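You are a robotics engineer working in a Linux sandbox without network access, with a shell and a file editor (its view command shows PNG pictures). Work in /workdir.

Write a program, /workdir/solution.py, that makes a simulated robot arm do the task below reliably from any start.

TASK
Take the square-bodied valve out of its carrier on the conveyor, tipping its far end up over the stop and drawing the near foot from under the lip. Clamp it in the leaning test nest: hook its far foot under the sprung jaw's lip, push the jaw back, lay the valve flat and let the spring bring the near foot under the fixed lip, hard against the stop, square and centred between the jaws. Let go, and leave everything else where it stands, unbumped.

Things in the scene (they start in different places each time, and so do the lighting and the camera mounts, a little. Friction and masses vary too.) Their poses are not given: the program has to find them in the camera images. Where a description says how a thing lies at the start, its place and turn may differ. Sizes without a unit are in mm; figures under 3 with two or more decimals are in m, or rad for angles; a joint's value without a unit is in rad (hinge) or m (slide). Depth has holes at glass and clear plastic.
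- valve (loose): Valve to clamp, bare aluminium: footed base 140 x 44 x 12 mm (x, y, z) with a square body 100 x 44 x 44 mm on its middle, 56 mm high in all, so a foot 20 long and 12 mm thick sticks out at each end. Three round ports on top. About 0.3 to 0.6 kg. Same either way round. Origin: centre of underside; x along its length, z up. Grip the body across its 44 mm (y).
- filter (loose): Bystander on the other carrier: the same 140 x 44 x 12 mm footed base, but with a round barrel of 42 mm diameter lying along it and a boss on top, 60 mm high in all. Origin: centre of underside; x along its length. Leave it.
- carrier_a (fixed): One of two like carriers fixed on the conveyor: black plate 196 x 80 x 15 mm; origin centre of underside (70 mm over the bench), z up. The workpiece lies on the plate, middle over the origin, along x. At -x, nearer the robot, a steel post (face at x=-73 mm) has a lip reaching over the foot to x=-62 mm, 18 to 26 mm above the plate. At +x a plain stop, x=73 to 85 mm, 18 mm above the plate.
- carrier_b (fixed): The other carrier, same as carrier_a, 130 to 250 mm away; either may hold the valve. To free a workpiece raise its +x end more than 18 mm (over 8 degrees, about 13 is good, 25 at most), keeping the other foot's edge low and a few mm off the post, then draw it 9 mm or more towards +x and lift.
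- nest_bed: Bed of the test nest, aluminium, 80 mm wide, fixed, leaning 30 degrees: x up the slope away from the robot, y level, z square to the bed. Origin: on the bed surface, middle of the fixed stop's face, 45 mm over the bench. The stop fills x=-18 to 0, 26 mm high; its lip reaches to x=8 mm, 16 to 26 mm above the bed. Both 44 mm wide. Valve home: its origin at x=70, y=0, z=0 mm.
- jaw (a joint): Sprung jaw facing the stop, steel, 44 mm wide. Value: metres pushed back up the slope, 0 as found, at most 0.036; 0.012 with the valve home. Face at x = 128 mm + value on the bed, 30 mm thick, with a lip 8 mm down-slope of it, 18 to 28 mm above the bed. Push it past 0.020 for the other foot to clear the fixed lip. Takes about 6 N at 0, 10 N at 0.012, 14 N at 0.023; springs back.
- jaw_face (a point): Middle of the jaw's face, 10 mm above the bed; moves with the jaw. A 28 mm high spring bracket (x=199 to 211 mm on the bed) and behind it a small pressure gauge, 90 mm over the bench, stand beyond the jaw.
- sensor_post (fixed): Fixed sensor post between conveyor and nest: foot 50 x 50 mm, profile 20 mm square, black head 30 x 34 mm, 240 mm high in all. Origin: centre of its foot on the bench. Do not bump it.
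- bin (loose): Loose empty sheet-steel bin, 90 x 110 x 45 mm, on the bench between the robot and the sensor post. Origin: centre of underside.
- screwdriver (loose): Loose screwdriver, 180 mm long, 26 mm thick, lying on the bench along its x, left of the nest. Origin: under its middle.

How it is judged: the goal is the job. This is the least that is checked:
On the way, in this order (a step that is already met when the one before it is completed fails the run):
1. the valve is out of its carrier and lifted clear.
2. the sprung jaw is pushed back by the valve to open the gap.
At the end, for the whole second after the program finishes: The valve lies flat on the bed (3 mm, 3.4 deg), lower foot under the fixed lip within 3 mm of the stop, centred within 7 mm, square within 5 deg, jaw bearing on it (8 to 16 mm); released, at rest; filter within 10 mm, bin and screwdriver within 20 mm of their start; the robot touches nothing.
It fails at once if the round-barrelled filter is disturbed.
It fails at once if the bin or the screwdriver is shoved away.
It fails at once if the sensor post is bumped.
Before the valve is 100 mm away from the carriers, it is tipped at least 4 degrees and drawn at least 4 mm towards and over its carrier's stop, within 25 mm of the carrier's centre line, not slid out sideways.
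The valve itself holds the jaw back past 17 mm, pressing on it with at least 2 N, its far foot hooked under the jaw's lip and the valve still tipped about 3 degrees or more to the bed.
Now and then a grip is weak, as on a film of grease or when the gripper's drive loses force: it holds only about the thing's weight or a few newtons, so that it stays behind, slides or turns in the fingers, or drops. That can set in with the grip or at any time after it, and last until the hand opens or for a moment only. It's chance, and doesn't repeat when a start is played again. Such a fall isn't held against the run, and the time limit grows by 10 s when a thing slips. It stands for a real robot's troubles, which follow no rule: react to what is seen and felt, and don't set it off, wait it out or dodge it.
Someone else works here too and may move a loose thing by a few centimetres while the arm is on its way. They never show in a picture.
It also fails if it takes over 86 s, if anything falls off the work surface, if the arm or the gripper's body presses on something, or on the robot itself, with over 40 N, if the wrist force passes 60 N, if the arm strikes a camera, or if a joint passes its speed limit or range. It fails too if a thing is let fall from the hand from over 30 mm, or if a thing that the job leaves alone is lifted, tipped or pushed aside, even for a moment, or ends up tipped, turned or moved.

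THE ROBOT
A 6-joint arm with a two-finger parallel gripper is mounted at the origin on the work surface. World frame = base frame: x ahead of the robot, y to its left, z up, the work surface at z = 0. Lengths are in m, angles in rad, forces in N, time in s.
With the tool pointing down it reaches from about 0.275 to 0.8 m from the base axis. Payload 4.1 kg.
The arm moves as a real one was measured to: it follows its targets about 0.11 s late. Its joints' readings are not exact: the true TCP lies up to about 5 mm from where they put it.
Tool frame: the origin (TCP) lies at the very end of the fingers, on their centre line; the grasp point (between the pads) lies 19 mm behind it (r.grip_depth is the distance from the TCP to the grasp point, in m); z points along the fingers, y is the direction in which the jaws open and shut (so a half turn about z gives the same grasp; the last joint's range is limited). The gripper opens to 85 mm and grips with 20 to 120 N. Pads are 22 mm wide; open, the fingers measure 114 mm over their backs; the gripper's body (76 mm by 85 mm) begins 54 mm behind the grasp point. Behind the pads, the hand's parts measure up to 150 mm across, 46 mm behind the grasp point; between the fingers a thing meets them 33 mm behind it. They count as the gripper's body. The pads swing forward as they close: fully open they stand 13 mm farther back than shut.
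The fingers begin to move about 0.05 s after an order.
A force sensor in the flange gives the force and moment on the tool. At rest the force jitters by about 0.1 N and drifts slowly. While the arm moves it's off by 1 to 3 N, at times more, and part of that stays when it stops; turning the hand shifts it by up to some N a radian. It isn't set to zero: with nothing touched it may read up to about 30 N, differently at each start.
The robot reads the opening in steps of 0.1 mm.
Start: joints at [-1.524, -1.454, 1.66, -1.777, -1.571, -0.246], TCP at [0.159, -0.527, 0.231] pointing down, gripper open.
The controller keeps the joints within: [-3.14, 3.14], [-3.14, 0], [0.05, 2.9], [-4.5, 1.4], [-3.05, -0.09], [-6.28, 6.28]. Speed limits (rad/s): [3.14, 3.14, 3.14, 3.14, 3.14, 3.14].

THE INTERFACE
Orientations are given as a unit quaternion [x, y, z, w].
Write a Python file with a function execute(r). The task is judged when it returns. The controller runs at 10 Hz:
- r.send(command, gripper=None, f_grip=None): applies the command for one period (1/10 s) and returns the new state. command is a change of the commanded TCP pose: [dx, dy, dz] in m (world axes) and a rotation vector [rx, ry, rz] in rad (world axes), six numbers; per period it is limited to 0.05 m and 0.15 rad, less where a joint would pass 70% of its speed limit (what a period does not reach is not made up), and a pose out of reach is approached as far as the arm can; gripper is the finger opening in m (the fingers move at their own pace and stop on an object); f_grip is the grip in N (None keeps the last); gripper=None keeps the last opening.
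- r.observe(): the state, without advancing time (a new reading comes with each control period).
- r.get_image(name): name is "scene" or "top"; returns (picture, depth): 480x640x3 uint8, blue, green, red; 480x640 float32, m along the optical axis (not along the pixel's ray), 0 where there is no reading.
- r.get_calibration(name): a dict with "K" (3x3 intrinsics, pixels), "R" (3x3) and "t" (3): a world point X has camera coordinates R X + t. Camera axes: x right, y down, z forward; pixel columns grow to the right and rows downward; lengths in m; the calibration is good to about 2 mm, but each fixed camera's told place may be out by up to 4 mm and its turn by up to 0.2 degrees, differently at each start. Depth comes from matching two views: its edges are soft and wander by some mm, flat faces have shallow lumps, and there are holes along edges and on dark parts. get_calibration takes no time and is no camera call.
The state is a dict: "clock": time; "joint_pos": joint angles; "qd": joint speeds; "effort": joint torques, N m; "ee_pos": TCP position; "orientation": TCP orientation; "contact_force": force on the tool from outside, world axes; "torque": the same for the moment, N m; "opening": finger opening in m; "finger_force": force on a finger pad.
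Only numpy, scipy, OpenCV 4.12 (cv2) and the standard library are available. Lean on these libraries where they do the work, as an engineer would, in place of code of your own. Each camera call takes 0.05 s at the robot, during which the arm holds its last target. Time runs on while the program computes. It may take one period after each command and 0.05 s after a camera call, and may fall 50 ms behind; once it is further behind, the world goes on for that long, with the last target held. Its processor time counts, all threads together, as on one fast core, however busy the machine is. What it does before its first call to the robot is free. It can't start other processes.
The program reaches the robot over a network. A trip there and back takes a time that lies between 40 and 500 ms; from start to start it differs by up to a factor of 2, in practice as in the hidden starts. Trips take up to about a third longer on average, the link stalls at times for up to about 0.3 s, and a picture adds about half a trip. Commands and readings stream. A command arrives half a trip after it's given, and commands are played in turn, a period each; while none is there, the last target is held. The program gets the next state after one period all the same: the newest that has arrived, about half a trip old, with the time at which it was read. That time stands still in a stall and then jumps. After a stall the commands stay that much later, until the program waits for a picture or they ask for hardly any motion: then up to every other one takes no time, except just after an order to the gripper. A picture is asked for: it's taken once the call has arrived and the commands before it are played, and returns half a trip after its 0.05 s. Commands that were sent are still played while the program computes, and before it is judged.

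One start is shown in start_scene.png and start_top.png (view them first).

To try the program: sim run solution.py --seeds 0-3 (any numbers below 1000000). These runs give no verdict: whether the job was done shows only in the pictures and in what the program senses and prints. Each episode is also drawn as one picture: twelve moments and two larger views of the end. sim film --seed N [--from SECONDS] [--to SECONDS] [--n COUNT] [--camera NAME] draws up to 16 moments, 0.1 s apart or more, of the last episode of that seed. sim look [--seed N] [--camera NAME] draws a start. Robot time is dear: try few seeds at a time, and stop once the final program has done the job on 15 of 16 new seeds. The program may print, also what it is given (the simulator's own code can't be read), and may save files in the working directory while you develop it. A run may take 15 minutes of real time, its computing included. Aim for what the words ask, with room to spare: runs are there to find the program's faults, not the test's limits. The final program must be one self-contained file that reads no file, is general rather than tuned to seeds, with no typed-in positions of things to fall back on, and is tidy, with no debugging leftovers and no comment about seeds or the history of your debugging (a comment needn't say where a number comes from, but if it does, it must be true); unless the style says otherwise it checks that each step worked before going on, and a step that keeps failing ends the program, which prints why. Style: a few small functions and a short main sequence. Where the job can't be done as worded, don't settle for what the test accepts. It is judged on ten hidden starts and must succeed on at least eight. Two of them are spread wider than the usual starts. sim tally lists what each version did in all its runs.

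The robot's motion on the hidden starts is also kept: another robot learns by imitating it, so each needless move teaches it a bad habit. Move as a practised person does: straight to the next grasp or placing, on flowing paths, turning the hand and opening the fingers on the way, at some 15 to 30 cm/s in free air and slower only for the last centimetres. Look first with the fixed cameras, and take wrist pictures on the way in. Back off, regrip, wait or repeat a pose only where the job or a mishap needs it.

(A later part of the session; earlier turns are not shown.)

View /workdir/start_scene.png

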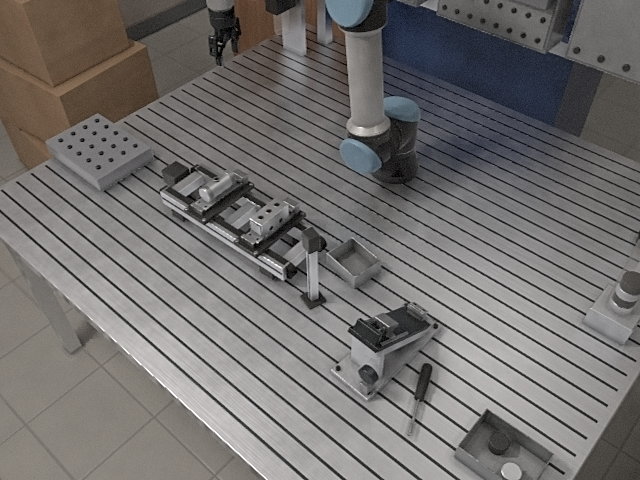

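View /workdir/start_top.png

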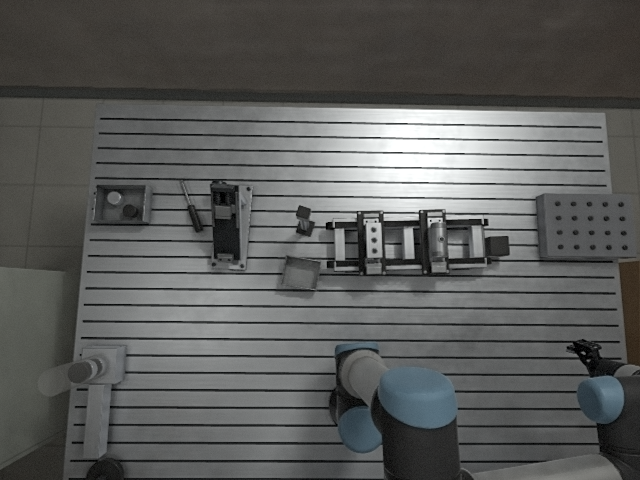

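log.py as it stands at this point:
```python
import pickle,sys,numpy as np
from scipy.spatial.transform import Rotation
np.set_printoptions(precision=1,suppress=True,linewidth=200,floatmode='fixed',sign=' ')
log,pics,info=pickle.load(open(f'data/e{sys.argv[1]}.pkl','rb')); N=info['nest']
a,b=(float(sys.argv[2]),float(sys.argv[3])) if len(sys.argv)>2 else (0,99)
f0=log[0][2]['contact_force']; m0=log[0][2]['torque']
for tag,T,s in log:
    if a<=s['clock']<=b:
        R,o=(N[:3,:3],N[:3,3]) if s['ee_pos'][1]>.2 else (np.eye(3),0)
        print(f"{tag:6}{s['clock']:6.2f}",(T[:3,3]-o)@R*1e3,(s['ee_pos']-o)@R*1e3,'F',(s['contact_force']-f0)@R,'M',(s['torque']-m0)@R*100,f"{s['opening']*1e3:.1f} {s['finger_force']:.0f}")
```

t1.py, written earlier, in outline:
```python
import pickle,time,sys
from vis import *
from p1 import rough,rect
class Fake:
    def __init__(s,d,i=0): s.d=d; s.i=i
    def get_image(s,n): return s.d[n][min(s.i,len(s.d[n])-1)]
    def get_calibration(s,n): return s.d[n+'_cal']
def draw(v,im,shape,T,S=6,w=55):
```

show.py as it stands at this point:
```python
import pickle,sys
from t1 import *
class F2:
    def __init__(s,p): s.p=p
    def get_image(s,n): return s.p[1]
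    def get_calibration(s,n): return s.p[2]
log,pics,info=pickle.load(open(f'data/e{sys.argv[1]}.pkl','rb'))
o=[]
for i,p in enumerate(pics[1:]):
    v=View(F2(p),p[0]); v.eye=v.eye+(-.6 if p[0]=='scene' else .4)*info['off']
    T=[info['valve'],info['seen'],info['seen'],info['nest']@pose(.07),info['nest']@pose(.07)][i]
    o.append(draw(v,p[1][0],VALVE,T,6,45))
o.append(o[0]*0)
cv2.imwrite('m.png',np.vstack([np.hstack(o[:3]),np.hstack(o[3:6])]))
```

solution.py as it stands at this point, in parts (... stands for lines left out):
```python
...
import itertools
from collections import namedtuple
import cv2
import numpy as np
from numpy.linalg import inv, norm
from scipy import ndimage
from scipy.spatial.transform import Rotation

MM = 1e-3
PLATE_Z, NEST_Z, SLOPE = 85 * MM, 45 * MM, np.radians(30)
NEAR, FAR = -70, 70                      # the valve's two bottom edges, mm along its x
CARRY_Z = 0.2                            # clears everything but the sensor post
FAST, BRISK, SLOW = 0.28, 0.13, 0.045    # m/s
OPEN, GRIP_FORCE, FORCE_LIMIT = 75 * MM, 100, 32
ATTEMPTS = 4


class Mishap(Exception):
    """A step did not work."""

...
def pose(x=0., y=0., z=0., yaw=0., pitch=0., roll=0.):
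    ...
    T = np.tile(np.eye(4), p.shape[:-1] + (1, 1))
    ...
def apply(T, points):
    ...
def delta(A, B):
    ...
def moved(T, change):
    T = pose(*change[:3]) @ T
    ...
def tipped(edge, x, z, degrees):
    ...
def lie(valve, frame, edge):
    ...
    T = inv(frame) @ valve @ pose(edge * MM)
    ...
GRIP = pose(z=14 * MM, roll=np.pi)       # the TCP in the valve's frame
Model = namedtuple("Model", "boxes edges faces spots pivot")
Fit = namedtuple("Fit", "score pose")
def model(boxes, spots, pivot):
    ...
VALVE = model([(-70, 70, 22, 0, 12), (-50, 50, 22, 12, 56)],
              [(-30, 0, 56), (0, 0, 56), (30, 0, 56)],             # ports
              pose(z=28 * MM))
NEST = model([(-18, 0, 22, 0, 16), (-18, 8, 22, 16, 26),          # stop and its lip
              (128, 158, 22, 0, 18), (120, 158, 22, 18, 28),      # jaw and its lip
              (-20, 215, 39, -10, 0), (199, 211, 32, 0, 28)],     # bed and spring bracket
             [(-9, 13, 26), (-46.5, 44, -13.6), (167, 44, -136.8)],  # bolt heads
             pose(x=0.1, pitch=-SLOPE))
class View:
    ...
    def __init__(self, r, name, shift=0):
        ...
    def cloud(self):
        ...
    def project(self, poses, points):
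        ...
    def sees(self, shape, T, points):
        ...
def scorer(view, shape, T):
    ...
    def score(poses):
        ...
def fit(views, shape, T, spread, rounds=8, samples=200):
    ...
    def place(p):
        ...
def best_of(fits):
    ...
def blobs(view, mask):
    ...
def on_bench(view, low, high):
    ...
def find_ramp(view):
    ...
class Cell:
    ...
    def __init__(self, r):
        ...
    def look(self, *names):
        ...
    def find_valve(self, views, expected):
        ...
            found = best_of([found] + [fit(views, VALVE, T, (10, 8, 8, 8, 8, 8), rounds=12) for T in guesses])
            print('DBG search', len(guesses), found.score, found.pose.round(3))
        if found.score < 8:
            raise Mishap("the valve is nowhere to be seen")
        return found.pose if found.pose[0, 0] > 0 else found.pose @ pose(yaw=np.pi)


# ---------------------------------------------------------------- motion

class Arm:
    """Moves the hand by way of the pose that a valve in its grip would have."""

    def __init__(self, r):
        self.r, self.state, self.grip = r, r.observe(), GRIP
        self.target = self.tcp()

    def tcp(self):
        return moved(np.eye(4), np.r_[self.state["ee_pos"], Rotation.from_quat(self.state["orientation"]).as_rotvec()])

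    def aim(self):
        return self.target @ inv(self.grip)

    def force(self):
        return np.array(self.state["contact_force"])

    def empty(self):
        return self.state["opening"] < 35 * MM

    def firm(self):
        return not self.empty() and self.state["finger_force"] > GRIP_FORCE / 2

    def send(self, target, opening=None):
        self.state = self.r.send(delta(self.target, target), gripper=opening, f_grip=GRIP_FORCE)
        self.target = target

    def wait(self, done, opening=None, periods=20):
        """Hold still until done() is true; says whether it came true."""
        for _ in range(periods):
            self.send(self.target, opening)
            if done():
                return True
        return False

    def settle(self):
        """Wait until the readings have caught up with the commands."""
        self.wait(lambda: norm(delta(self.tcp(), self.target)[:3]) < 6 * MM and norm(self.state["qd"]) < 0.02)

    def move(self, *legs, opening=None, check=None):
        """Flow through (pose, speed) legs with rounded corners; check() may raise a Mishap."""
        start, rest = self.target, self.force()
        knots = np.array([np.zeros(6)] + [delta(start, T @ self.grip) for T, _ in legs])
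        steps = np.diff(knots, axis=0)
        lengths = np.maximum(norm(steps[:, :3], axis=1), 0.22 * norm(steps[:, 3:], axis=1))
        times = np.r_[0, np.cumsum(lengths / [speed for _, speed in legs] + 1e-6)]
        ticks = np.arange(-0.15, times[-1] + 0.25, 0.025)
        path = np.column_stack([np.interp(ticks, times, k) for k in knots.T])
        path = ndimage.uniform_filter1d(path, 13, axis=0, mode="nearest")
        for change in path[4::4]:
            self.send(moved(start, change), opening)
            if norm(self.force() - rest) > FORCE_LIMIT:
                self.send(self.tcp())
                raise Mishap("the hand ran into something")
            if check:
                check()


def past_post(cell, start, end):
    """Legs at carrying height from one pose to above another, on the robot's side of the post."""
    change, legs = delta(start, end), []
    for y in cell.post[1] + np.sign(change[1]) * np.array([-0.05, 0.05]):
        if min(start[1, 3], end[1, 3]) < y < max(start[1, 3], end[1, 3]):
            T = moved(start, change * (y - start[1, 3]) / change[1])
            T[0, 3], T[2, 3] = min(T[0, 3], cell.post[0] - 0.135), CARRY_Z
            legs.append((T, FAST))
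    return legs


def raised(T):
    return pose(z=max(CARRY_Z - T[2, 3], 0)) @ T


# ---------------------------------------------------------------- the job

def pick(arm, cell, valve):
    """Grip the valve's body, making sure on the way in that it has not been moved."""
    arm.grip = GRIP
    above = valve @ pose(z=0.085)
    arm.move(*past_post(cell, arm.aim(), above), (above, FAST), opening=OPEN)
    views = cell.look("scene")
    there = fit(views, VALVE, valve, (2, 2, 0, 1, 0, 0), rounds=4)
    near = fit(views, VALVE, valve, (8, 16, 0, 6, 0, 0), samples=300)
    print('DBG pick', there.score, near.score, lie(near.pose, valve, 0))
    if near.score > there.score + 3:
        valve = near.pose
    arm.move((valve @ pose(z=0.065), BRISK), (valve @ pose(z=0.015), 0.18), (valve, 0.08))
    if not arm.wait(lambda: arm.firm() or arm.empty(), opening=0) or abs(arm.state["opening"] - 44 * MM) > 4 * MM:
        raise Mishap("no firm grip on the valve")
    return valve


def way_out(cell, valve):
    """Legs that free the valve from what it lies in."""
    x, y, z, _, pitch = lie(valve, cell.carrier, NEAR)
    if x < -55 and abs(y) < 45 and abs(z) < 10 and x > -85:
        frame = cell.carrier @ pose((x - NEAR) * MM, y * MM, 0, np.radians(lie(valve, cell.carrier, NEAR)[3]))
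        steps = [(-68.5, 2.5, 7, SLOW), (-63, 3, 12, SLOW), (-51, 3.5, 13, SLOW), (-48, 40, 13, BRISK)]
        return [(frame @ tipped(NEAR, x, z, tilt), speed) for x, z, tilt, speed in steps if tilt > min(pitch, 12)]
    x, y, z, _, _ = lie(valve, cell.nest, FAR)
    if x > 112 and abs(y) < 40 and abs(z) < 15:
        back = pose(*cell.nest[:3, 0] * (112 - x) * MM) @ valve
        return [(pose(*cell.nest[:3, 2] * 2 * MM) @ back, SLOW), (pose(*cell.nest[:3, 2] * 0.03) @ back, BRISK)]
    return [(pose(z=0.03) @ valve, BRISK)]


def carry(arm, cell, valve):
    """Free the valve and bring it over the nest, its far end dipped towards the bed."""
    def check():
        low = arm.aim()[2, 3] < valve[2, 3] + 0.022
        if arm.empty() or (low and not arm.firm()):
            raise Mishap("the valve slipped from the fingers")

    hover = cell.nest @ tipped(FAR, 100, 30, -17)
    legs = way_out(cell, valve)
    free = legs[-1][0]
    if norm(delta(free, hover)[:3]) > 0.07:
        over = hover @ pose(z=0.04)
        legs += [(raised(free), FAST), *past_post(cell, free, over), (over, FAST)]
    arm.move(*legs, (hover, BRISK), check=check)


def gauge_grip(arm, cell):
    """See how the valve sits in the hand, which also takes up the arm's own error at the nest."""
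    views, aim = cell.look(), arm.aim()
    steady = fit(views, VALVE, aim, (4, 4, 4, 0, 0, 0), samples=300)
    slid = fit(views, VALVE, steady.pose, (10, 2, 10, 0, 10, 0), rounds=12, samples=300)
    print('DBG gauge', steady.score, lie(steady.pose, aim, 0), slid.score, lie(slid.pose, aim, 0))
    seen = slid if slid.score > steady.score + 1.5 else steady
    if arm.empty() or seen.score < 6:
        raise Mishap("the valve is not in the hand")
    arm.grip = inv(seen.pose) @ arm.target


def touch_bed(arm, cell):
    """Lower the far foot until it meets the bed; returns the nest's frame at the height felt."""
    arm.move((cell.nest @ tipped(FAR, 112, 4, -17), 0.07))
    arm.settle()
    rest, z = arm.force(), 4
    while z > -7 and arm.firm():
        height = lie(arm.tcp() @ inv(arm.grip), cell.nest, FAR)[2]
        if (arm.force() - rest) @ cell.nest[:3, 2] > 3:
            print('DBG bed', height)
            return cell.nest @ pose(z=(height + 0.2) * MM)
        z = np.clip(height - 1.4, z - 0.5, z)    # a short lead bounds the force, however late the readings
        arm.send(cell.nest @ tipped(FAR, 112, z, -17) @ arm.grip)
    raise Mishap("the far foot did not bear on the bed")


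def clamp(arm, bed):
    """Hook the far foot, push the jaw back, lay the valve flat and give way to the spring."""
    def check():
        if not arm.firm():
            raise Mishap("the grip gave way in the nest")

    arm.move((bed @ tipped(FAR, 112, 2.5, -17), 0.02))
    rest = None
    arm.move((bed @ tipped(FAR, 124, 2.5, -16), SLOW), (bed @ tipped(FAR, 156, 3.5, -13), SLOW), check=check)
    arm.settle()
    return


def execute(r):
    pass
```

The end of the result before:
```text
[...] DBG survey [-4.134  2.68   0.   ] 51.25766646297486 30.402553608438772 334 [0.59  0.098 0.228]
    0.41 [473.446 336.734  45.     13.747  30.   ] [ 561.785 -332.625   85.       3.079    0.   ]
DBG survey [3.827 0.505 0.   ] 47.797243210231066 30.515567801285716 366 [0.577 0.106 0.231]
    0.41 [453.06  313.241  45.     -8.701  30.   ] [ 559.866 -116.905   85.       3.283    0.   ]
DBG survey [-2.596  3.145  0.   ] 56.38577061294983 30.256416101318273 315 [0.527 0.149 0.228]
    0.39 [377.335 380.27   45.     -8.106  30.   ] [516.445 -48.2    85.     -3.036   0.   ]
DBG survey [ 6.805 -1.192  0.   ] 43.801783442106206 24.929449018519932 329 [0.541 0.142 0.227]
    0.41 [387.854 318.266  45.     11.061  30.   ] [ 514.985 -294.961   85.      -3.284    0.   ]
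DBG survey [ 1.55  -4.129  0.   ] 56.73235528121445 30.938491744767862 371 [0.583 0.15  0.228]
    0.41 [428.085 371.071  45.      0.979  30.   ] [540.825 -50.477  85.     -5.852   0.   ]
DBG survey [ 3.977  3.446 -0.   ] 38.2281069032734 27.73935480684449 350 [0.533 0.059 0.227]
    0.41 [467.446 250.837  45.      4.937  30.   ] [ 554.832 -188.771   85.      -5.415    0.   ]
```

```bash
cd /workdir; python3 - <<'E'
s=open('solution.py').read()
s=s[:s.index('# ---------------------------------------------------------------- motion')]
s=s.replace("75 * MM, 100, 32","75 * MM, 100, 36")
s+='''# ---------------------------------------------------------------- motion

class Arm:
    """Moves the hand by way of the pose that a valve in its grip would have."""

    def __init__(self, r):
        self.r, self.state, self.grip = r, r.observe(), GRIP
        self.target = self.tcp()
        self.tare()

    def tcp(self):
        turn = Rotation.from_quat(self.state["orientation"]).as_rotvec()
        return moved(np.eye(4), np.r_[self.state["ee_pos"], turn])

    def aim(self):
        return self.target @ inv(self.grip)

    def tare(self):
        self.rest = np.array(self.state["contact_force"])

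    def force(self):
        return self.state["contact_force"] - self.rest

    def empty(self):
        return self.state["opening"] < 35 * MM

    def firm(self):
        return not self.empty() and self.state["finger_force"] > GRIP_FORCE / 2

    def send(self, target, opening=None):
        self.state = self.r.send(delta(self.target, target), gripper=opening, f_grip=GRIP_FORCE)
        self.target = target

    def fingers(self, opening, done):
        """Order an opening and hold still until done() is true; says whether it came true."""
        for _ in range(15):
            self.send(self.target, opening)
            if done():
                return True
        return False

    def move(self, *legs, opening=None, check=None):
        """Flow through (pose, speed) legs with rounded corners; check() may raise a Mishap."""
        start, limit = self.target, max(FORCE_LIMIT, norm(self.force()) + 10)
        knots = np.array([np.zeros(6)] + [delta(start, T @ self.grip) for T, _ in legs])
        steps = np.diff(knots, axis=0)
        lengths = np.maximum(norm(steps[:, :3], axis=1), 0.22 * norm(steps[:, 3:], axis=1))
        times = np.r_[0, np.cumsum(lengths / [speed for _, speed in legs] + 1e-6)]
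        ticks = np.arange(-0.15, times[-1] + 0.25, 0.025)
        path = np.column_stack([np.interp(ticks, times, k) for k in knots.T])
        for change in ndimage.uniform_filter1d(path, 13, axis=0, mode="nearest")[4::4]:
            self.send(moved(start, change), opening)
            if norm(self.force()) > limit:
                self.send(self.tcp())
                raise Mishap("the hand ran into something")
            if check:
                check()


def past_post(cell, start, end):
    """Legs at carrying height that pass the sensor post on the robot's side, if it lies between."""
    change, legs = delta(start, end), []
    for y in cell.post[1] + np.sign(change[1]) * np.array([-0.05, 0.05]):
        if min(start[1, 3], end[1, 3]) < y < max(start[1, 3], end[1, 3]):
            T = moved(start, change * (y - start[1, 3]) / change[1])
            T[0, 3], T[2, 3] = min(T[0, 3], cell.post[0] - 0.135), CARRY_Z
            legs.append((T, FAST))
    return legs


def way_out(cell, valve):
    """Legs that free the valve from the carrier, or from wherever a mishap has left it."""
    x, y, z, yaw, pitch = lie(valve, cell.carrier, NEAR)
    if -85 < x < -55 and abs(y) < 45 and abs(z) < 10:
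        frame = cell.carrier @ pose((x - NEAR) * MM, y * MM, z * MM) @ pose(NEAR * MM, yaw=np.radians(yaw))
        steps = [(1.5, 2.5, 7, SLOW), (7, 3, 12, SLOW), (19, 3.5, 13, SLOW), (22, 40, 13, BRISK)]
        return [(frame @ tipped(NEAR, dx, dz, max(tilt, pitch)), speed) for dx, dz, tilt, speed in steps]
    x, y, z, yaw, pitch = lie(valve, cell.nest, FAR)
    if 112 < x < 165 and abs(y) < 40 and abs(z) < 12:
        frame = cell.nest @ pose(x * MM, y * MM, z * MM, np.radians(yaw)) @ pose(-x * MM)
        unclamp = [(156, 2, pitch, SLOW), (156, 2, -14, SLOW)] if pitch > -9 else []
        steps = unclamp + [(110, 1.5, min(pitch, -17), SLOW)]
        return [(frame @ tipped(FAR, *step[:3]), step[3]) for step in steps]
    return [(pose(z=0.03) @ valve, BRISK)]


# ---------------------------------------------------------------- the job

def pick(arm, cell, valve):
    """Grip the valve's body, seeing on the way in whether it has been moved; returns its pose."""
    above = valve @ pose(z=0.085)
    arm.move(*past_post(cell, arm.aim(), above), (above, FAST), opening=OPEN)
    views = cell.look("scene")
    there = fit(views, VALVE, valve, (2, 2, 0, 1, 0, 0), rounds=4)
    near = fit(views, VALVE, valve, (8, 16, 0, 6, 0, 0), samples=300)
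    print('DBG pick', there.score, near.score, lie(near.pose, valve, 0))
    if near.score > there.score + 3:
        valve = near.pose
    arm.tare()
    arm.move((valve @ pose(z=0.065), 0.18), (valve @ pose(z=0.015), 0.18), (valve, 0.08))
    arm.fingers(0, lambda: arm.firm() or arm.empty())
    if not arm.firm() or arm.state["opening"] > 48 * MM:
        raise Mishap("no firm grip on the valve")
    return valve


def carry(arm, cell, valve):
    """Free the valve and bring it over the nest, its far end dipped towards the bed."""
    def check():
        low = arm.aim()[2, 3] < valve[2, 3] + 0.022
        if arm.empty() or (low and not arm.firm()):
            raise Mishap("the valve slipped from the fingers")

    hover = cell.nest @ tipped(FAR, 100, 30, -17)
    legs = way_out(cell, valve)
    free = legs[-1][0]
    if norm(delta(free, hover)[:3]) > 0.07:
        high, over = pose(z=max(CARRY_Z - free[2, 3], 0)) @ free, hover @ pose(z=0.04)
        legs += [(high, FAST), *past_post(cell, free, over), (over, FAST)]
    arm.move(*legs, (hover, BRISK), check=check)


def gauge_grip(arm, cell):
    """See how the valve sits in the hand, which also takes up the arm's own error at the nest."""
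    views, aim = cell.look(), arm.aim()
    steady = fit(views, VALVE, aim, (4, 4, 4, 0, 0, 0), samples=300)
    slid = fit(views, VALVE, steady.pose, (10, 2, 10, 0, 10, 0), rounds=12, samples=300)
    print('DBG gauge', steady.score, lie(steady.pose, aim, 0), slid.score, lie(slid.pose, aim, 0))
    seen = slid if slid.score > steady.score + 1.5 else steady
    if seen.score < 6:
        raise Mishap("the valve is not in the hand")
    arm.grip = inv(seen.pose) @ arm.target
    arm.send(arm.target)
    arm.tare()


def touch_bed(arm, cell):
    """Lower the far foot until it meets the bed; returns the nest's frame at the height felt."""
    z = 5
    arm.move((cell.nest @ tipped(FAR, 112, z, -17), 0.07))
    for _ in range(80):
        height = lie(arm.tcp() @ inv(arm.grip), cell.nest, FAR)[2]
        if height < -7 or not arm.firm():
            break
        if height < z + 2 and arm.force() @ cell.nest[:3, 2] > 5:
            print('DBG bed', height)
            return cell.nest @ pose(z=(height + 0.3) * MM)
        z = np.clip(height - 1.0, z - 0.5, z)    # a short lead bounds the force, however late the readings
        arm.send(cell.nest @ tipped(FAR, 112, z, -17) @ arm.grip)
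    raise Mishap("the far foot did not bear on the bed")


def clamp(arm, bed):
    """Hook the far foot, push the jaw back, lay the valve flat and give way to the spring."""
    def check():
        if not arm.firm():
            raise Mishap("the grip gave way in the nest")

    # Under the spring's load the arm sags about 3 mm back and 2 mm down; the poses allow for it.
    arm.send(bed @ tipped(FAR, 112, 1, -17) @ arm.grip)
    arm.move((bed @ tipped(FAR, 122, 2.2, -16.5), SLOW), (bed @ tipped(FAR, 155, 3, -13), SLOW), check=check)
    print('DBG push', arm.force() @ bed[:3, :3])
    if -arm.force() @ bed[:3, 0] < 7:
        raise Mishap("the jaw's spring is not felt")
    arm.move((bed @ tipped(FAR, 158, 3.2, -11), SLOW), (bed @ tipped(FAR, 158, 2.8, 0), 0.07),
             (bed @ tipped(FAR, 151, 2.2, 0), 0.03), (bed @ tipped(FAR, 142, 1, 0), 0.03), check=check)


def let_go(arm):
    """Open the hand and draw it back, clear of the valve and of the cameras' view of it."""
    if not arm.fingers(OPEN, lambda: arm.state["opening"] > 50 * MM):
        raise Mishap("the fingers do not open")
    arm.grip = GRIP
    if arm.aim()[2, 3] < CARRY_Z - 0.02:
        arm.move((arm.aim() @ pose(z=0.11), 0.2))


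def seated(cell, valve):
    x, y, z, yaw, pitch = lie(valve, cell.nest, 0)
    print('DBG seated', x, y, z, yaw, pitch)
    return abs(x - 70) < 4 and abs(y) < 5 and abs(z) < 4 and abs(yaw) < 4 and abs(pitch) < 3


def do_job(arm, cell):
    valve = cell.carrier
    for _ in range(ATTEMPTS):
        try:
            valve = pick(arm, cell, valve)
            carry(arm, cell, valve)
            gauge_grip(arm, cell)
            valve = cell.nest @ pose(x=70 * MM)
            clamp(arm, touch_bed(arm, cell))
        except Mishap as mishap:
            print("Mishap:", mishap)
        let_go(arm)
        valve = cell.find_valve(cell.look(), valve)
        if seated(cell, valve):
            return
        if valve[2, 2] < np.cos(np.radians(40)):
            raise Mishap("the valve has fallen over and cannot be gripped across its body")
    raise Mishap(f"the valve is not seated after {ATTEMPTS} attempts")


def execute(r):
    try:
        do_job(Arm(r), Cell(r))
        print("The valve is clamped in the nest.")
    except Mishap as mishap:
        print("Giving up:", mishap)
'''
open('solution.py','w').write(s)
E
cat > wrap.py <<'E'

import pickle as _p, os as _os, sys as _sys, time as _t
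np.set_printoptions(precision=2, suppress=True, linewidth=200)
_execute = execute
class _Rec:
    def __init__(s, r): s.r = r; s.pics = []; s.log = []; s.cell = None
    def __getattr__(s, a): return getattr(s.r, a)
    def get_image(s, n):
        p = s.r.get_image(n); s.pics.append((n, p, s.r.get_calibration(n), s.r.observe())); return p
    def send(s, c, **k):
        f = _sys._getframe(2); arm = _sys._getframe(1).f_locals['self']; T = _sys._getframe(1).f_locals['target']
        while f.f_code.co_name in ('move', 'fingers'): f = f.f_back
        if 'HOOK' in globals(): HOOK(s, f.f_code.co_name, T, k)
        st = s.r.send(c, **k); s.log.append((f.f_code.co_name[:6], T, st)); return st
_Cell = Cell
class Cell(_Cell):
    def __init__(s, r): r.cell = s; super().__init__(r)
def execute(r):
    r = _Rec(r)
    try: _execute(r)
    finally:
        ev = []; was = False
        for tag, T, s in r.log:
            now = s['finger_force'] > 50
            if now != was: ev.append(f"{tag}@{s['clock']:.1f}:{s['finger_force']:.0f}N/{s['opening']*1e3:.0f}")
            was = now
        print('grip', ev)
        c = r.cell; name = f"{int(c.nest[0,3]*1e3)}_{int(_t.time())%100000}"
        _p.dump((r.log, r.pics, dict(nest=c.nest, carrier=c.carrier, shift=c.shift, post=c.post)), open(f'data/e{name}.pkl', 'wb')); print('saved', name)
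E
cat solution.py wrap.py > dev.py; sim run dev.py --seeds 0-3
```

```text
seed 0: ran (24.72 s, 0.67 s of it while the program computed)
  peaks (forces smoothed over 0.04 s; joint_speed as a share of its limit): {'wrist_N': 19.93, 'joint_speed': 0.29}
  printed:
    DBG survey [-11.97  -2.01   0.  ] 46.90836313267502 29.12213594559925 303 [0.51 0.1  0.23]
    DBG pick 13.269535945372311 14.78693040906165 [-1.41 -5.43  0.    0.68  0.  ]
    DBG gauge 17.758414295070793 [-1.86 -0.39 -2.34  0.   -0.  ] 17.492450828508204 [-3.92 -0.81 -0.56  0.   -2.52]
    DBG bed -1.5229341968700585
    DBG push [-10.67  -1.1    3.71]
    DBG find 24.446645148601544
    DBG seated 69.65826459583552 0.7179990535038372 1.5113580784258118 -0.027018878288563596 -0.4543251963795545
    The valve is clamped in the nest.
    grip ['pick@5.8:101N/43', 'let_go@20.6:47N/44']
    saved 366_17648
seed 1: ran (20.67 s, 0.73 s of it while the program computed)
  peaks (forces smoothed over 0.04 s; joint_speed as a share of its limit): {'wrist_N': 21.81, 'joint_speed': 0.19}
  printed:
    DBG survey [ 8.37 -4.81  0.  ] 45.57908613560657 30.024738570885923 409 [0.63 0.15 0.23]
    DBG pick 13.28598608031057 13.337430920446046 [-0.33  5.    0.    1.07  0.  ]
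    DBG gauge 11.95314329831015 [-1.86  5.7   1.21 -0.    0.  ] 12.871279472434653 [-2.8   5.76 -1.02 -0.   -0.24]
    DBG bed 1.1932851839602556
    DBG push [-12.08  -1.75   5.55]
    DBG find 20.881724721969817
    DBG seated 71.43869015232384 2.864866030835189 0.8055839213883254 0.5719236528892266 -0.033073093197678094
    The valve is clamped in the nest.
    grip ['pick@5.9:102N/43', 'let_go@17.2:0N/49']
    saved 482_17646
seed 2: ran (22.09 s, 0.69 s of it while the program computed)
  peaks (forces smoothed over 0.04 s; joint_speed as a share of its limit): {'wrist_N': 19.98, 'joint_speed': 0.21}
  printed:
    DBG survey [-3.84  4.05 -0.  ] 61.410532039765556 28.7869629928945 364 [0.62 0.11 0.23]
    DBG pick 13.44012575973361 13.66100658880802 [-2.22  0.85  0.   -0.21  0.  ]
    DBG gauge 18.217257061440726 [-0.9   1.7  -3.57  0.   -0.  ] 18.39425976617836 [-1.59  1.63 -3.33  0.   -0.68]
    DBG bed -1.7590804824025759
    DBG push [-12.6   -2.58   4.63]
    DBG find 24.92753557850904
    DBG seated 68.44897874681877 0.00835898826989645 1.603172175440648 -0.16087823633674816 -2.1173875675613774
    The valve is clamped in the nest.
    grip ['pick@5.1:104N/43', 'let_go@18.6:0N/53']
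    saved 474_17647
seed 3: ran (21.33 s, 0.69 s of it while the program computed)
  peaks (forces smoothed over 0.04 s; joint_speed as a share of its limit): {'wrist_N': 21.76, 'joint_speed': 0.26}
  printed:
    DBG survey [1.81 1.21 0.  ] 53.76176661271542 24.719900681460985 363 [0.54 0.07 0.23]
    DBG pick 11.908656666193025 12.259253503228017 [ 0.34  1.75  0.   -1.19  0.  ]
    DBG gauge 16.762391540714038 [-2.62 -0.15 -2.62 -0.   -0.  ] 17.85978201616622 [-2.38 -0.26 -0.31 -0.   -1.86]
    DBG bed -1.9568197542338475
    DBG push [-11.97  -1.61   2.96]
    DBG find 25.78508069819522
    DBG seated 67.10129026036788 -1.8598032565514677 -0.1570017691081005 -0.017759452623531072 -1.036704441142046
    The valve is clamped in the nest.
    grip ['pick@5.3:101N/43', 'let_go@17.9:0N/47']
    saved 465_17646
seed 0 drawn, picture: /workdir/pics/film_18_0.png
seed 1 drawn, picture: /workdir/pics/film_18_1.png
seed 2 drawn, picture: /workdir/pics/film_18_2.png
seed 3 drawn, picture: /workdir/pics/film_18_3.png
4 run
```

View /workdir/pics/film_18_3.png

```bash
cd /workdir; python3 log.py 465_17646 5 30 | awk '{n++} $1!="carry" || n<25' | cut -c1-130
cat > show.py <<'E'
import pickle,sys
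from solution import *
import t1
np.set_printoptions(precision=1,suppress=True,linewidth=200)
class F2:
    def __init__(s,p): s.p=p
    def get_image(s,n): return s.p[1]
    def get_calibration(s,n): return s.p[2]
def draw(v,im,shape,T,S=6,w=40):
    P=shape.edges.reshape(-1,3); uv=v.project(T[None],P)[0][0]; c=((uv.min(0)+uv.max(0))/2).round().astype(int)
    o=cv2.resize(cv2.getRectSubPix(im,(2*w+1,2*w+1),tuple(map(float,c))),None,fx=S,fy=S,interpolation=cv2.INTER_CUBIC); o=(255*(o/255.)**.7).astype(np.uint8)
    for p in np.vstack([uv[v.sees(shape,T,P)],v.project(T[None],shape.spots)[0][0]]): cv2.circle(o,tuple(((p-c+w+.5)*S).astype(int)),1,(0,0,255),-1)
    return o
def load(n):
    log,pics,info=pickle.load(open(f'data/e{n}.pkl','rb'))
    return log,pics,info,[View(F2(p),p[0],info['shift'][p[0]]) for p in pics]
if __name__=='__main__':
  rows=[]
  for n in sys.argv[1:]:
    log,pics,info,V=load(n); H=info['nest']@pose(.07)
    rows.append(np.vstack([draw(V[i],pics[i][1][0],VALVE,H,5) for i in (-2,-1)]))
  cv2.imwrite('m.png',np.vstack([np.hstack(rows[i:i+4]) for i in range(0,len(rows),4)]))
E
python3 show.py 366_17648 482_17646 474_17647 465_17646
```

View /workdir/m.png

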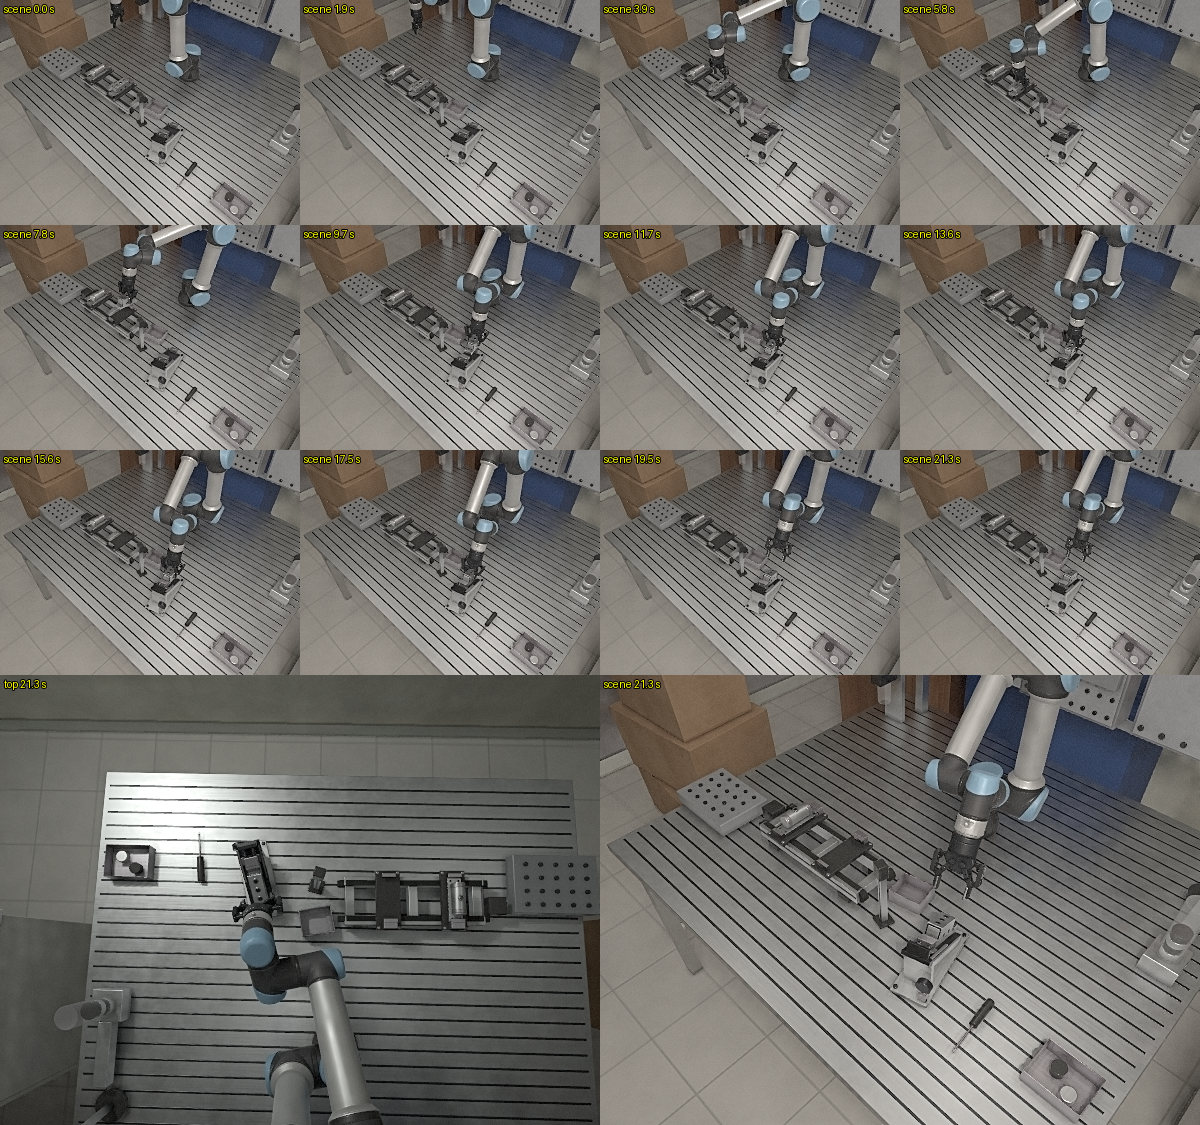

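```text
pick    5.10 [ 479.8 -162.0   99.0] [ 479.8 -162.0   99.1] F [-1.8 -0.7 -0.1] M [ 0.6  0.6 -2.2] 64.6 0
pick    5.20 [ 479.8 -162.0   99.0] [ 479.8 -162.0   99.0] F [-1.8 -0.7 -0.5] M [ 2.1  1.3 -3.0] 49.8 0
pick    5.28 [ 479.8 -162.0   99.0] [ 480.1 -162.5   99.6] F [-3.1 -2.5  6.6] M [-87.4  46.3  -0.1] 43.1 101
carry   5.35 [ 479.8 -162.0   99.4] [ 480.1 -162.5   99.6] F [-3.0 -1.8  7.0] M [-72.4  47.7  -0.1] 43.1 102
carry   5.48 [ 479.7 -162.0  100.3] [ 480.1 -162.5   99.6] F [-3.3 -2.3  7.3] M [-72.0  44.1  -1.7] 43.1 102
carry   5.59 [ 479.6 -162.0  101.7] [ 480.1 -162.5   99.6] F [-3.4 -2.1  7.2] M [-73.1  45.2  -2.7] 43.1 102
carry   5.69 [ 479.5 -162.0  103.6] [ 480.1 -162.6   99.7] F [-0.9 -3.5  3.0] M [-108.5   -9.4    0.9] 43.1 102
carry   5.80 [ 479.4 -162.0  105.4] [ 480.0 -162.4   99.9] F [ 0.4 -3.6  0.8] M [-99.4 -12.9  19.8] 43.1 101
carry   5.90 [ 479.3 -162.0  107.2] [ 479.8 -162.3  100.7] F [-1.8 -2.5 -1.7] M [-77.6  13.4  14.5] 43.1 101
carry   6.00 [ 479.3 -162.0  109.0] [ 479.5 -162.1  102.0] F [-2.8 -1.4 -4.2] M [-35.4  24.1   5.3] 43.1 101
carry   6.08 [ 479.7 -162.0  110.6] [ 479.3 -161.9  103.2] F [-2.1 -0.3 -6.2] M [ 0.5 18.1 -2.1] 43.1 102
carry   6.20 [ 480.3 -162.0  112.2] [ 479.1 -161.8  105.3] F [-2.0 -1.0 -5.4] M [-0.8 23.0 -1.6] 43.1 102
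carry   6.27 [ 481.0 -161.9  113.7] [ 479.0 -161.8  106.5] F [-2.1  0.0 -5.7] M [-1.6 27.5  0.0] 43.1 102
carry   6.37 [ 482.3 -161.9  115.1] [ 479.1 -161.8  108.2] F [-2.2 -0.1 -6.1] M [-1.2 36.7  0.1] 43.1 102
carry   6.48 [ 484.6 -161.8  116.2] [ 479.4 -161.8  110.2] F [-2.2 -0.4 -5.4] M [-2.0 40.7 -1.0] 43.1 102
carry   6.58 [ 488.0 -161.7  117.2] [ 480.0 -161.8  111.6] F [-2.1 -0.0 -5.5] M [-1.3 47.1 -0.2] 43.1 102
carry   6.69 [ 491.6 -161.6  120.9] [ 480.9 -161.8  113.3] F [-2.6  0.2 -5.9] M [-2.1 54.0 -0.9] 43.1 102
carry   6.78 [ 494.1 -161.5  128.4] [ 482.2 -161.7  114.5] F [-2.1 -0.5 -5.9] M [-1.4 61.3 -0.4] 43.1 102
carry   6.89 [ 495.6 -161.4  140.2] [ 484.7 -161.6  115.8] F [-2.4 -0.6 -6.5] M [-3.1 67.4 -1.4] 43.1 102
carry   6.99 [ 496.4 -161.4  157.7] [ 487.9 -161.4  117.4] F [-1.9 -0.9 -6.5] M [-2.9 68.6 -1.4] 43.1 102
carry   7.08 [ 496.5 -160.9  179.4] [ 490.7 -161.4  120.7] F [-2.3 -1.1 -6.2] M [-2.9 70.2 -1.9] 43.1 102
carry   7.14 [ 493.1 -154.3  198.5] [ 492.5 -161.3  125.0] F [-1.6 -0.3 -7.9] M [-2.7 68.0 -1.4] 43.1 102
carry   7.29 [ 485.7 -140.0  210.4] [ 495.1 -161.3  141.9] F [-2.8 -1.0 -7.3] M [-2.7 71.1 -1.6] 43.1 102
carry   7.32 [ 474.2 -118.1  213.6] [ 495.4 -161.3  145.9] F [-2.5 -0.6 -6.8] M [-3.1 69.0 -1.3] 43.1 102
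gauge_ 10.54 [37.2 -0.0 63.9] [ 36.6   0.0  63.6] F [-4.4  0.0 -2.8] M [ 0.8 65.9 -2.1] 43.1 102
touch_ 10.63 [ 37.9   0.0  62.7] [ 36.6   0.0  63.6] F [-4.8  0.4 -2.9] M [ 1.7 67.4 -2.9] 43.1 102
touch_ 10.73 [ 39.8   0.0  59.8] [ 36.6   0.0  63.6] F [-4.7 -0.2 -3.3] M [ 1.6 66.2 -2.8] 43.1 102
touch_ 10.83 [ 42.9   0.1  55.1] [ 36.6   0.0  63.6] F [-4.7  0.1 -3.0] M [ 1.1 68.5 -3.4] 43.1 102
touch_ 10.95 [ 46.8   0.1  49.2] [ 37.0   0.0  63.0] F [-4.9  0.3 -3.5] M [ 0.8 66.0 -3.5] 43.1 102
touch_ 11.06 [ 49.8   0.1  44.6] [ 38.1   0.0  61.2] F [-5.3  0.3 -2.3] M [-0.0 71.5 -2.5] 43.1 102
touch_ 11.08 [ 51.7   0.1  41.7] [ 38.6   0.0  60.6] F [-5.2  0.3 -3.6] M [ 1.8 74.6 -2.7] 43.1 102
touch_ 11.22 [ 52.4   0.1  40.6] [ 42.6   0.1  54.6] F [-5.3  0.2 -2.4] M [ 0.3 69.7 -1.9] 43.1 102
touch_ 11.36 [ 52.4   0.1  40.6] [ 47.1   0.1  47.6] F [-4.9  0.4 -3.1] M [ 3.2 64.2 -2.7] 43.1 102
touch_ 11.45 [ 52.4   0.1  40.6] [ 49.5   0.1  43.8] F [-5.5  0.7 -3.4] M [ 1.7 65.6 -1.1] 43.1 102
touch_ 11.56 [ 52.4   0.1  40.6] [ 51.2   0.2  41.3] F [-5.3  0.1 -3.7] M [ 1.3 64.5 -2.6] 43.1 102
touch_ 11.63 [ 52.4   0.1  40.2] [ 51.6   0.1  40.6] F [-5.2  0.1 -3.1] M [ 1.0 65.1 -3.0] 43.1 102
touch_ 11.73 [ 52.4   0.1  39.7] [ 51.8   0.2  40.3] F [-5.3  0.1 -3.4] M [ 1.4 66.9 -2.0] 43.1 102
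touch_ 11.84 [ 52.4   0.1  39.3] [ 51.8   0.2  40.3] F [-5.5  0.3 -3.5] M [ 1.1 66.1 -2.5] 43.1 102
touch_ 11.95 [ 52.4   0.1  39.2] [ 51.8   0.1  40.3] F [-5.3 -0.0 -3.6] M [ 1.1 67.9 -2.2] 43.1 102
touch_ 12.06 [ 52.4   0.1  39.2] [ 51.8   0.1  39.9] F [-5.2  0.0 -3.0] M [ 2.4 67.3 -3.8] 43.1 102
touch_ 12.12 [ 52.4   0.1  38.8] [ 51.8   0.2  39.6] F [-5.0  0.2 -3.2] M [ 0.3 67.7 -2.5] 43.1 102
touch_ 12.22 [ 52.4   0.1  38.5] [ 51.8   0.2  39.1] F [-5.3  0.2 -3.2] M [ 1.0 67.9 -3.0] 43.1 102
touch_ 12.34 [ 52.4   0.1  38.1] [ 51.8   0.1  39.0] F [-5.4 -0.2 -3.3] M [ 0.4 67.4 -0.2] 43.1 102
touch_ 12.46 [ 52.4   0.1  37.9] [ 51.8   0.2  38.8] F [-5.3 -0.3 -3.3] M [ 1.0 67.7 -1.3] 43.1 102
touch_ 12.56 [ 52.4   0.1  37.8] [ 51.8   0.1  38.5] F [-5.1  0.1 -3.3] M [ 1.3 67.6 -3.0] 43.1 102
touch_ 12.65 [ 52.4   0.1  37.4] [ 51.8   0.2  38.2] F [-5.3 -0.0 -3.6] M [ 1.7 67.2 -2.9] 43.1 102
touch_ 12.76 [ 52.4   0.1  37.1] [ 51.8   0.1  37.8] F [-5.5  0.2 -3.2] M [ 1.6 68.2 -3.6] 43.1 102
touch_ 12.82 [ 52.4   0.1  36.7] [ 51.8   0.2  37.7] F [-5.2 -0.0 -3.2] M [ 0.6 66.6 -2.9] 43.1 102
touch_ 12.90 [ 52.4   0.1  36.6] [ 51.8   0.2  37.6] F [-5.2  0.3 -3.5] M [ 2.0 68.2 -2.1] 43.1 102
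touch_ 13.04 [ 52.4   0.1  36.5] [ 51.8   0.2  37.2] F [-5.2  0.2 -3.3] M [-0.0 67.6 -3.2] 43.1 102
touch_ 13.15 [ 52.4   0.1  36.1] [ 51.8   0.2  36.9] F [-5.2  0.1 -3.5] M [ 2.2 67.2 -2.4] 43.1 102
touch_ 13.27 [ 52.4   0.1  35.8] [ 51.8   0.2  36.5] F [-5.5  0.1 -3.6] M [ 1.2 68.6 -3.6] 43.1 102
touch_ 13.35 [ 52.4   0.1  35.4] [ 51.8   0.2  36.3] F [-5.0 -0.1 -3.1] M [ 1.2 66.5 -3.0] 43.1 102
touch_ 13.46 [ 52.4   0.1  35.3] [ 51.8   0.2  36.1] F [-5.0  0.1 -3.5] M [ 0.7 68.0 -1.9] 43.1 102
touch_ 13.56 [ 52.4   0.1  35.1] [ 51.8   0.1  35.8] F [-5.6  0.3 -3.8] M [ 1.5 67.7 -1.7] 43.1 102
touch_ 13.66 [ 52.4   0.1  34.7] [ 51.8   0.1  35.5] F [-4.9  0.4 -3.5] M [ 2.9 66.6 -3.2] 43.1 102
touch_ 13.76 [ 52.4   0.1  34.4] [ 51.8   0.1  35.2] F [-5.1  0.3 -3.2] M [ 1.3 70.2 -3.9] 43.1 102
touch_ 13.86 [ 52.4   0.1  34.1] [ 51.8   0.2  35.0] F [-5.1 -0.1 -3.4] M [ 1.9 65.1 -2.8] 43.1 102
touch_ 13.95 [ 52.4   0.1  33.9] [ 51.8   0.2  34.8] F [-4.9  0.4 -3.2] M [ 1.5 67.8 -1.2] 43.1 102
touch_ 14.03 [ 52.4   0.1  33.7] [ 51.8   0.1  34.6] F [-5.2  0.1 -3.0] M [ 2.5 67.4 -2.4] 43.1 102
touch_ 14.16 [ 52.4   0.1  33.5] [ 51.8   0.1  34.1] F [-5.0  0.5 -2.9] M [ 1.7 68.1 -2.2] 43.1 102
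touch_ 14.24 [ 52.4   0.1  33.0] [ 51.8   0.2  33.9] F [-6.2  0.2 -0.7] M [ -0.7 104.4  -1.3] 43.1 102
touch_ 14.36 [ 52.4   0.1  32.8] [ 51.8   0.1  33.7] F [-8.0 -0.1  3.9] M [ -8.2 166.2  -1.2] 43.1 102
clamp  14.43 [ 52.4   0.1  34.9] [ 51.8   0.2  33.6] F [-8.8 -0.3  5.9] M [-15.2 205.7   0.2] 43.1 102
clamp  14.50 [ 53.3   0.1  35.0] [ 51.7   0.2  33.5] F [-10.5  -0.6   9.0] M [-19.4 248.8  -0.1] 43.1 102
clamp  14.65 [ 55.5   0.1  35.2] [ 51.6   0.2  33.2] F [-15.0  -1.4  18.9] M [-37.5 392.7   2.0] 43.1 103
clamp  14.75 [ 59.2   0.1  35.3] [ 51.7   0.2  33.5] F [-10.3  -0.2   8.0] M [-23.3 233.2   0.1] 43.1 103
clamp  14.87 [ 63.6   0.1  35.3] [ 52.2   0.2  34.5] F [-5.6 -0.2 -3.2] M [ 2.2 69.2 -1.6] 43.1 102
clamp  14.93 [ 68.1   0.1  35.0] [ 52.7   0.2  34.7] F [-5.6 -0.0 -3.2] M [ 1.5 71.5 -2.6] 43.1 102
clamp  14.93 [ 72.6   0.1  34.6] [ 52.7   0.2  34.7] F [-5.6 -0.0 -3.2] M [ 1.5 71.5 -2.6] 43.1 102
clamp  15.17 [ 77.1   0.1  34.2] [ 59.4   0.2  35.0] F [-4.4  0.3 -3.0] M [ 1.8 70.4 -2.9] 43.1 102
clamp  15.26 [ 81.6   0.1  33.8] [ 62.3   0.2  35.0] F [-4.9  0.1 -3.3] M [ 3.5 62.0 -2.3] 43.1 102
clamp  15.36 [ 86.0   0.1  33.4] [ 63.4   0.2  35.0] F [-7.8 -0.2 -1.9] M [ -2.6 154.2   1.3] 43.1 102
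clamp  15.46 [ 89.8   0.1  33.0] [ 66.1   0.2  34.6] F [-12.6  -1.0  -0.3] M [-15.6 276.3   4.3] 43.1 102
clamp  15.57 [ 92.1   0.1  32.8] [ 70.5   0.2  34.1] F [-13.9  -1.3  -0.0] M [-21.3 322.7   4.4] 43.1 102
clamp  15.66 [ 93.1   0.1  32.7] [ 74.4   0.2  33.7] F [-14.1  -1.3   0.6] M [-22.4 362.1   4.6] 43.1 102
clamp  15.76 [ 93.1   0.1  32.7] [ 78.7   0.2  33.2] F [-16.4  -1.6   0.1] M [-28.2 404.8   5.7] 43.1 102
clamp  15.86 [ 93.3   0.1  32.5] [ 82.8   0.2  32.7] F [-18.9  -1.2   0.7] M [-30.9 448.5   4.8] 43.1 102
clamp  15.95 [ 93.8   0.1  31.9] [ 86.2   0.2  32.3] F [-18.8  -1.5   1.5] M [-34.3 476.4   7.5] 43.1 102
clamp  16.04 [ 94.2   0.1  30.6] [ 88.5   0.2  32.0] F [-20.7  -1.8   1.6] M [-34.6 499.3   6.3] 43.1 102
clamp  16.17 [ 94.3   0.1  28.9] [ 90.1   0.2  31.8] F [-20.6  -1.5   1.5] M [-36.7 515.0   5.2] 43.1 102
clamp  16.23 [ 93.7   0.1  26.9] [ 90.4   0.2  31.6] F [-20.1  -2.0   1.8] M [-37.4 521.1   5.3] 43.1 102
clamp  16.36 [ 93.0   0.1  24.7] [ 91.0   0.1  30.9] F [-21.0  -2.2   0.7] M [-42.9 527.8   5.8] 43.1 102
clamp  16.45 [ 92.3   0.1  22.6] [ 91.3   0.1  29.8] F [-20.9  -1.8   0.4] M [-49.8 536.9   5.4] 43.1 102
clamp  16.52 [ 91.5   0.1  20.5] [ 91.3   0.1  28.7] F [-21.4  -1.9   0.0] M [-50.4 543.0   5.4] 43.1 102
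clamp  16.63 [ 90.1   0.1  18.8] [ 91.0   0.1  26.4] F [-20.5  -1.6  -0.2] M [-50.9 530.8   5.5] 43.1 102
clamp  16.73 [ 88.1   0.1  17.8] [ 90.4   0.1  24.3] F [-20.1  -2.3  -1.8] M [-49.3 533.7   3.8] 43.1 102
clamp  16.83 [ 85.4   0.1  17.3] [ 89.7   0.1  22.1] F [-19.5  -1.4  -3.1] M [-51.4 537.3   4.3] 43.1 102
clamp  16.96 [ 82.4   0.1  17.0] [ 88.6   0.1  19.4] F [-18.8  -1.2  -2.3] M [-48.8 537.9   3.2] 43.1 102
clamp  17.07 [ 79.4   0.1  16.6] [ 87.1   0.1  17.6] F [-18.6  -1.5  -3.2] M [-51.5 533.5   4.4] 43.1 102
clamp  17.15 [ 76.9   0.1  16.3] [ 85.5   0.1  16.7] F [-17.8  -1.7  -3.8] M [-50.4 518.9   4.5] 43.1 102
clamp  17.23 [ 75.3   0.1  16.1] [ 83.6   0.1  16.2] F [-16.9  -2.1  -3.7] M [-50.7 501.6   3.9] 43.1 102
clamp  17.35 [ 74.6   0.1  16.0] [ 80.6   0.1  15.9] F [-16.1  -1.8  -2.3] M [-47.3 467.5   4.4] 43.1 102
clamp  17.46 [ 74.6   0.1  16.0] [ 77.7   0.1  15.6] F [-15.7  -2.0  -1.3] M [-45.5 434.3   2.4] 43.1 102
let_go 17.56 [ 74.6   0.1  16.0] [ 75.4   0.1  15.4] F [-15.2  -1.6   0.2] M [-44.2 406.6   1.2] 43.1 102
let_go 17.64 [ 74.6   0.1  16.0] [ 74.1   0.1  15.3] F [-14.1  -1.8   0.9] M [-43.3 389.9   1.2] 43.1 102
let_go 17.76 [ 74.6   0.1  16.0] [ 73.2   0.1  15.3] F [-13.5  -1.7   0.8] M [-41.0 380.0   2.5] 43.1 102
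let_go 17.86 [ 74.6   0.1  16.0] [ 73.3   0.1  15.4] F [-1.5  0.2  1.6] M [-4.2 72.8 -3.0] 46.6 0
let_go 17.91 [ 74.6   0.1  16.0] [ 74.4   0.2  15.8] F [-2.5  0.2  0.7] M [ 1.1 81.1 -2.5] 53.8 0
let_go 18.06 [ 74.6   0.1  19.8] [ 74.6   0.1  16.0] F [-2.3  0.0  0.7] M [ 1.2 83.6 -2.9] 74.3 0
let_go 18.16 [ 74.6   0.1  29.8] [ 74.6   0.2  16.0] F [-2.1 -0.1  0.9] M [ 1.0 82.5 -2.9] 75.0 0
let_go 18.26 [ 74.6   0.1  46.0] [ 74.6   0.1  16.0] F [-2.2  0.1  0.5] M [ 1.2 82.6 -2.4] 75.0 0
let_go 18.35 [ 74.6   0.1  66.0] [ 74.5   0.1  16.3] F [-1.8  0.3  0.2] M [ 0.1 81.6 -1.4] 75.0 0
let_go 18.41 [ 74.6   0.1  86.0] [ 74.5   0.1  17.6] F [-2.3 -0.3  0.2] M [ 1.8 81.2 -1.7] 75.0 0
let_go 18.56 [  74.6    0.1  104.8] [ 74.4   0.1  28.9] F [-2.0  0.3 -1.2] M [ 1.9 84.6 -3.9] 75.0 0
let_go 18.67 [  74.6    0.1  117.9] [ 74.6   0.1  45.2] F [-3.1  1.2  0.3] M [ 3.3 84.9 -2.5] 75.0 0
let_go 18.76 [  74.6    0.1  124.8] [ 74.7   0.1  62.6] F [-3.2  0.2 -0.4] M [ 1.9 84.0 -2.5] 75.0 0
let_go 18.86 [  74.6    0.1  126.0] [ 74.9   0.1  82.4] F [-2.6  0.9  0.2] M [ 2.4 83.7 -3.4] 75.0 0
```

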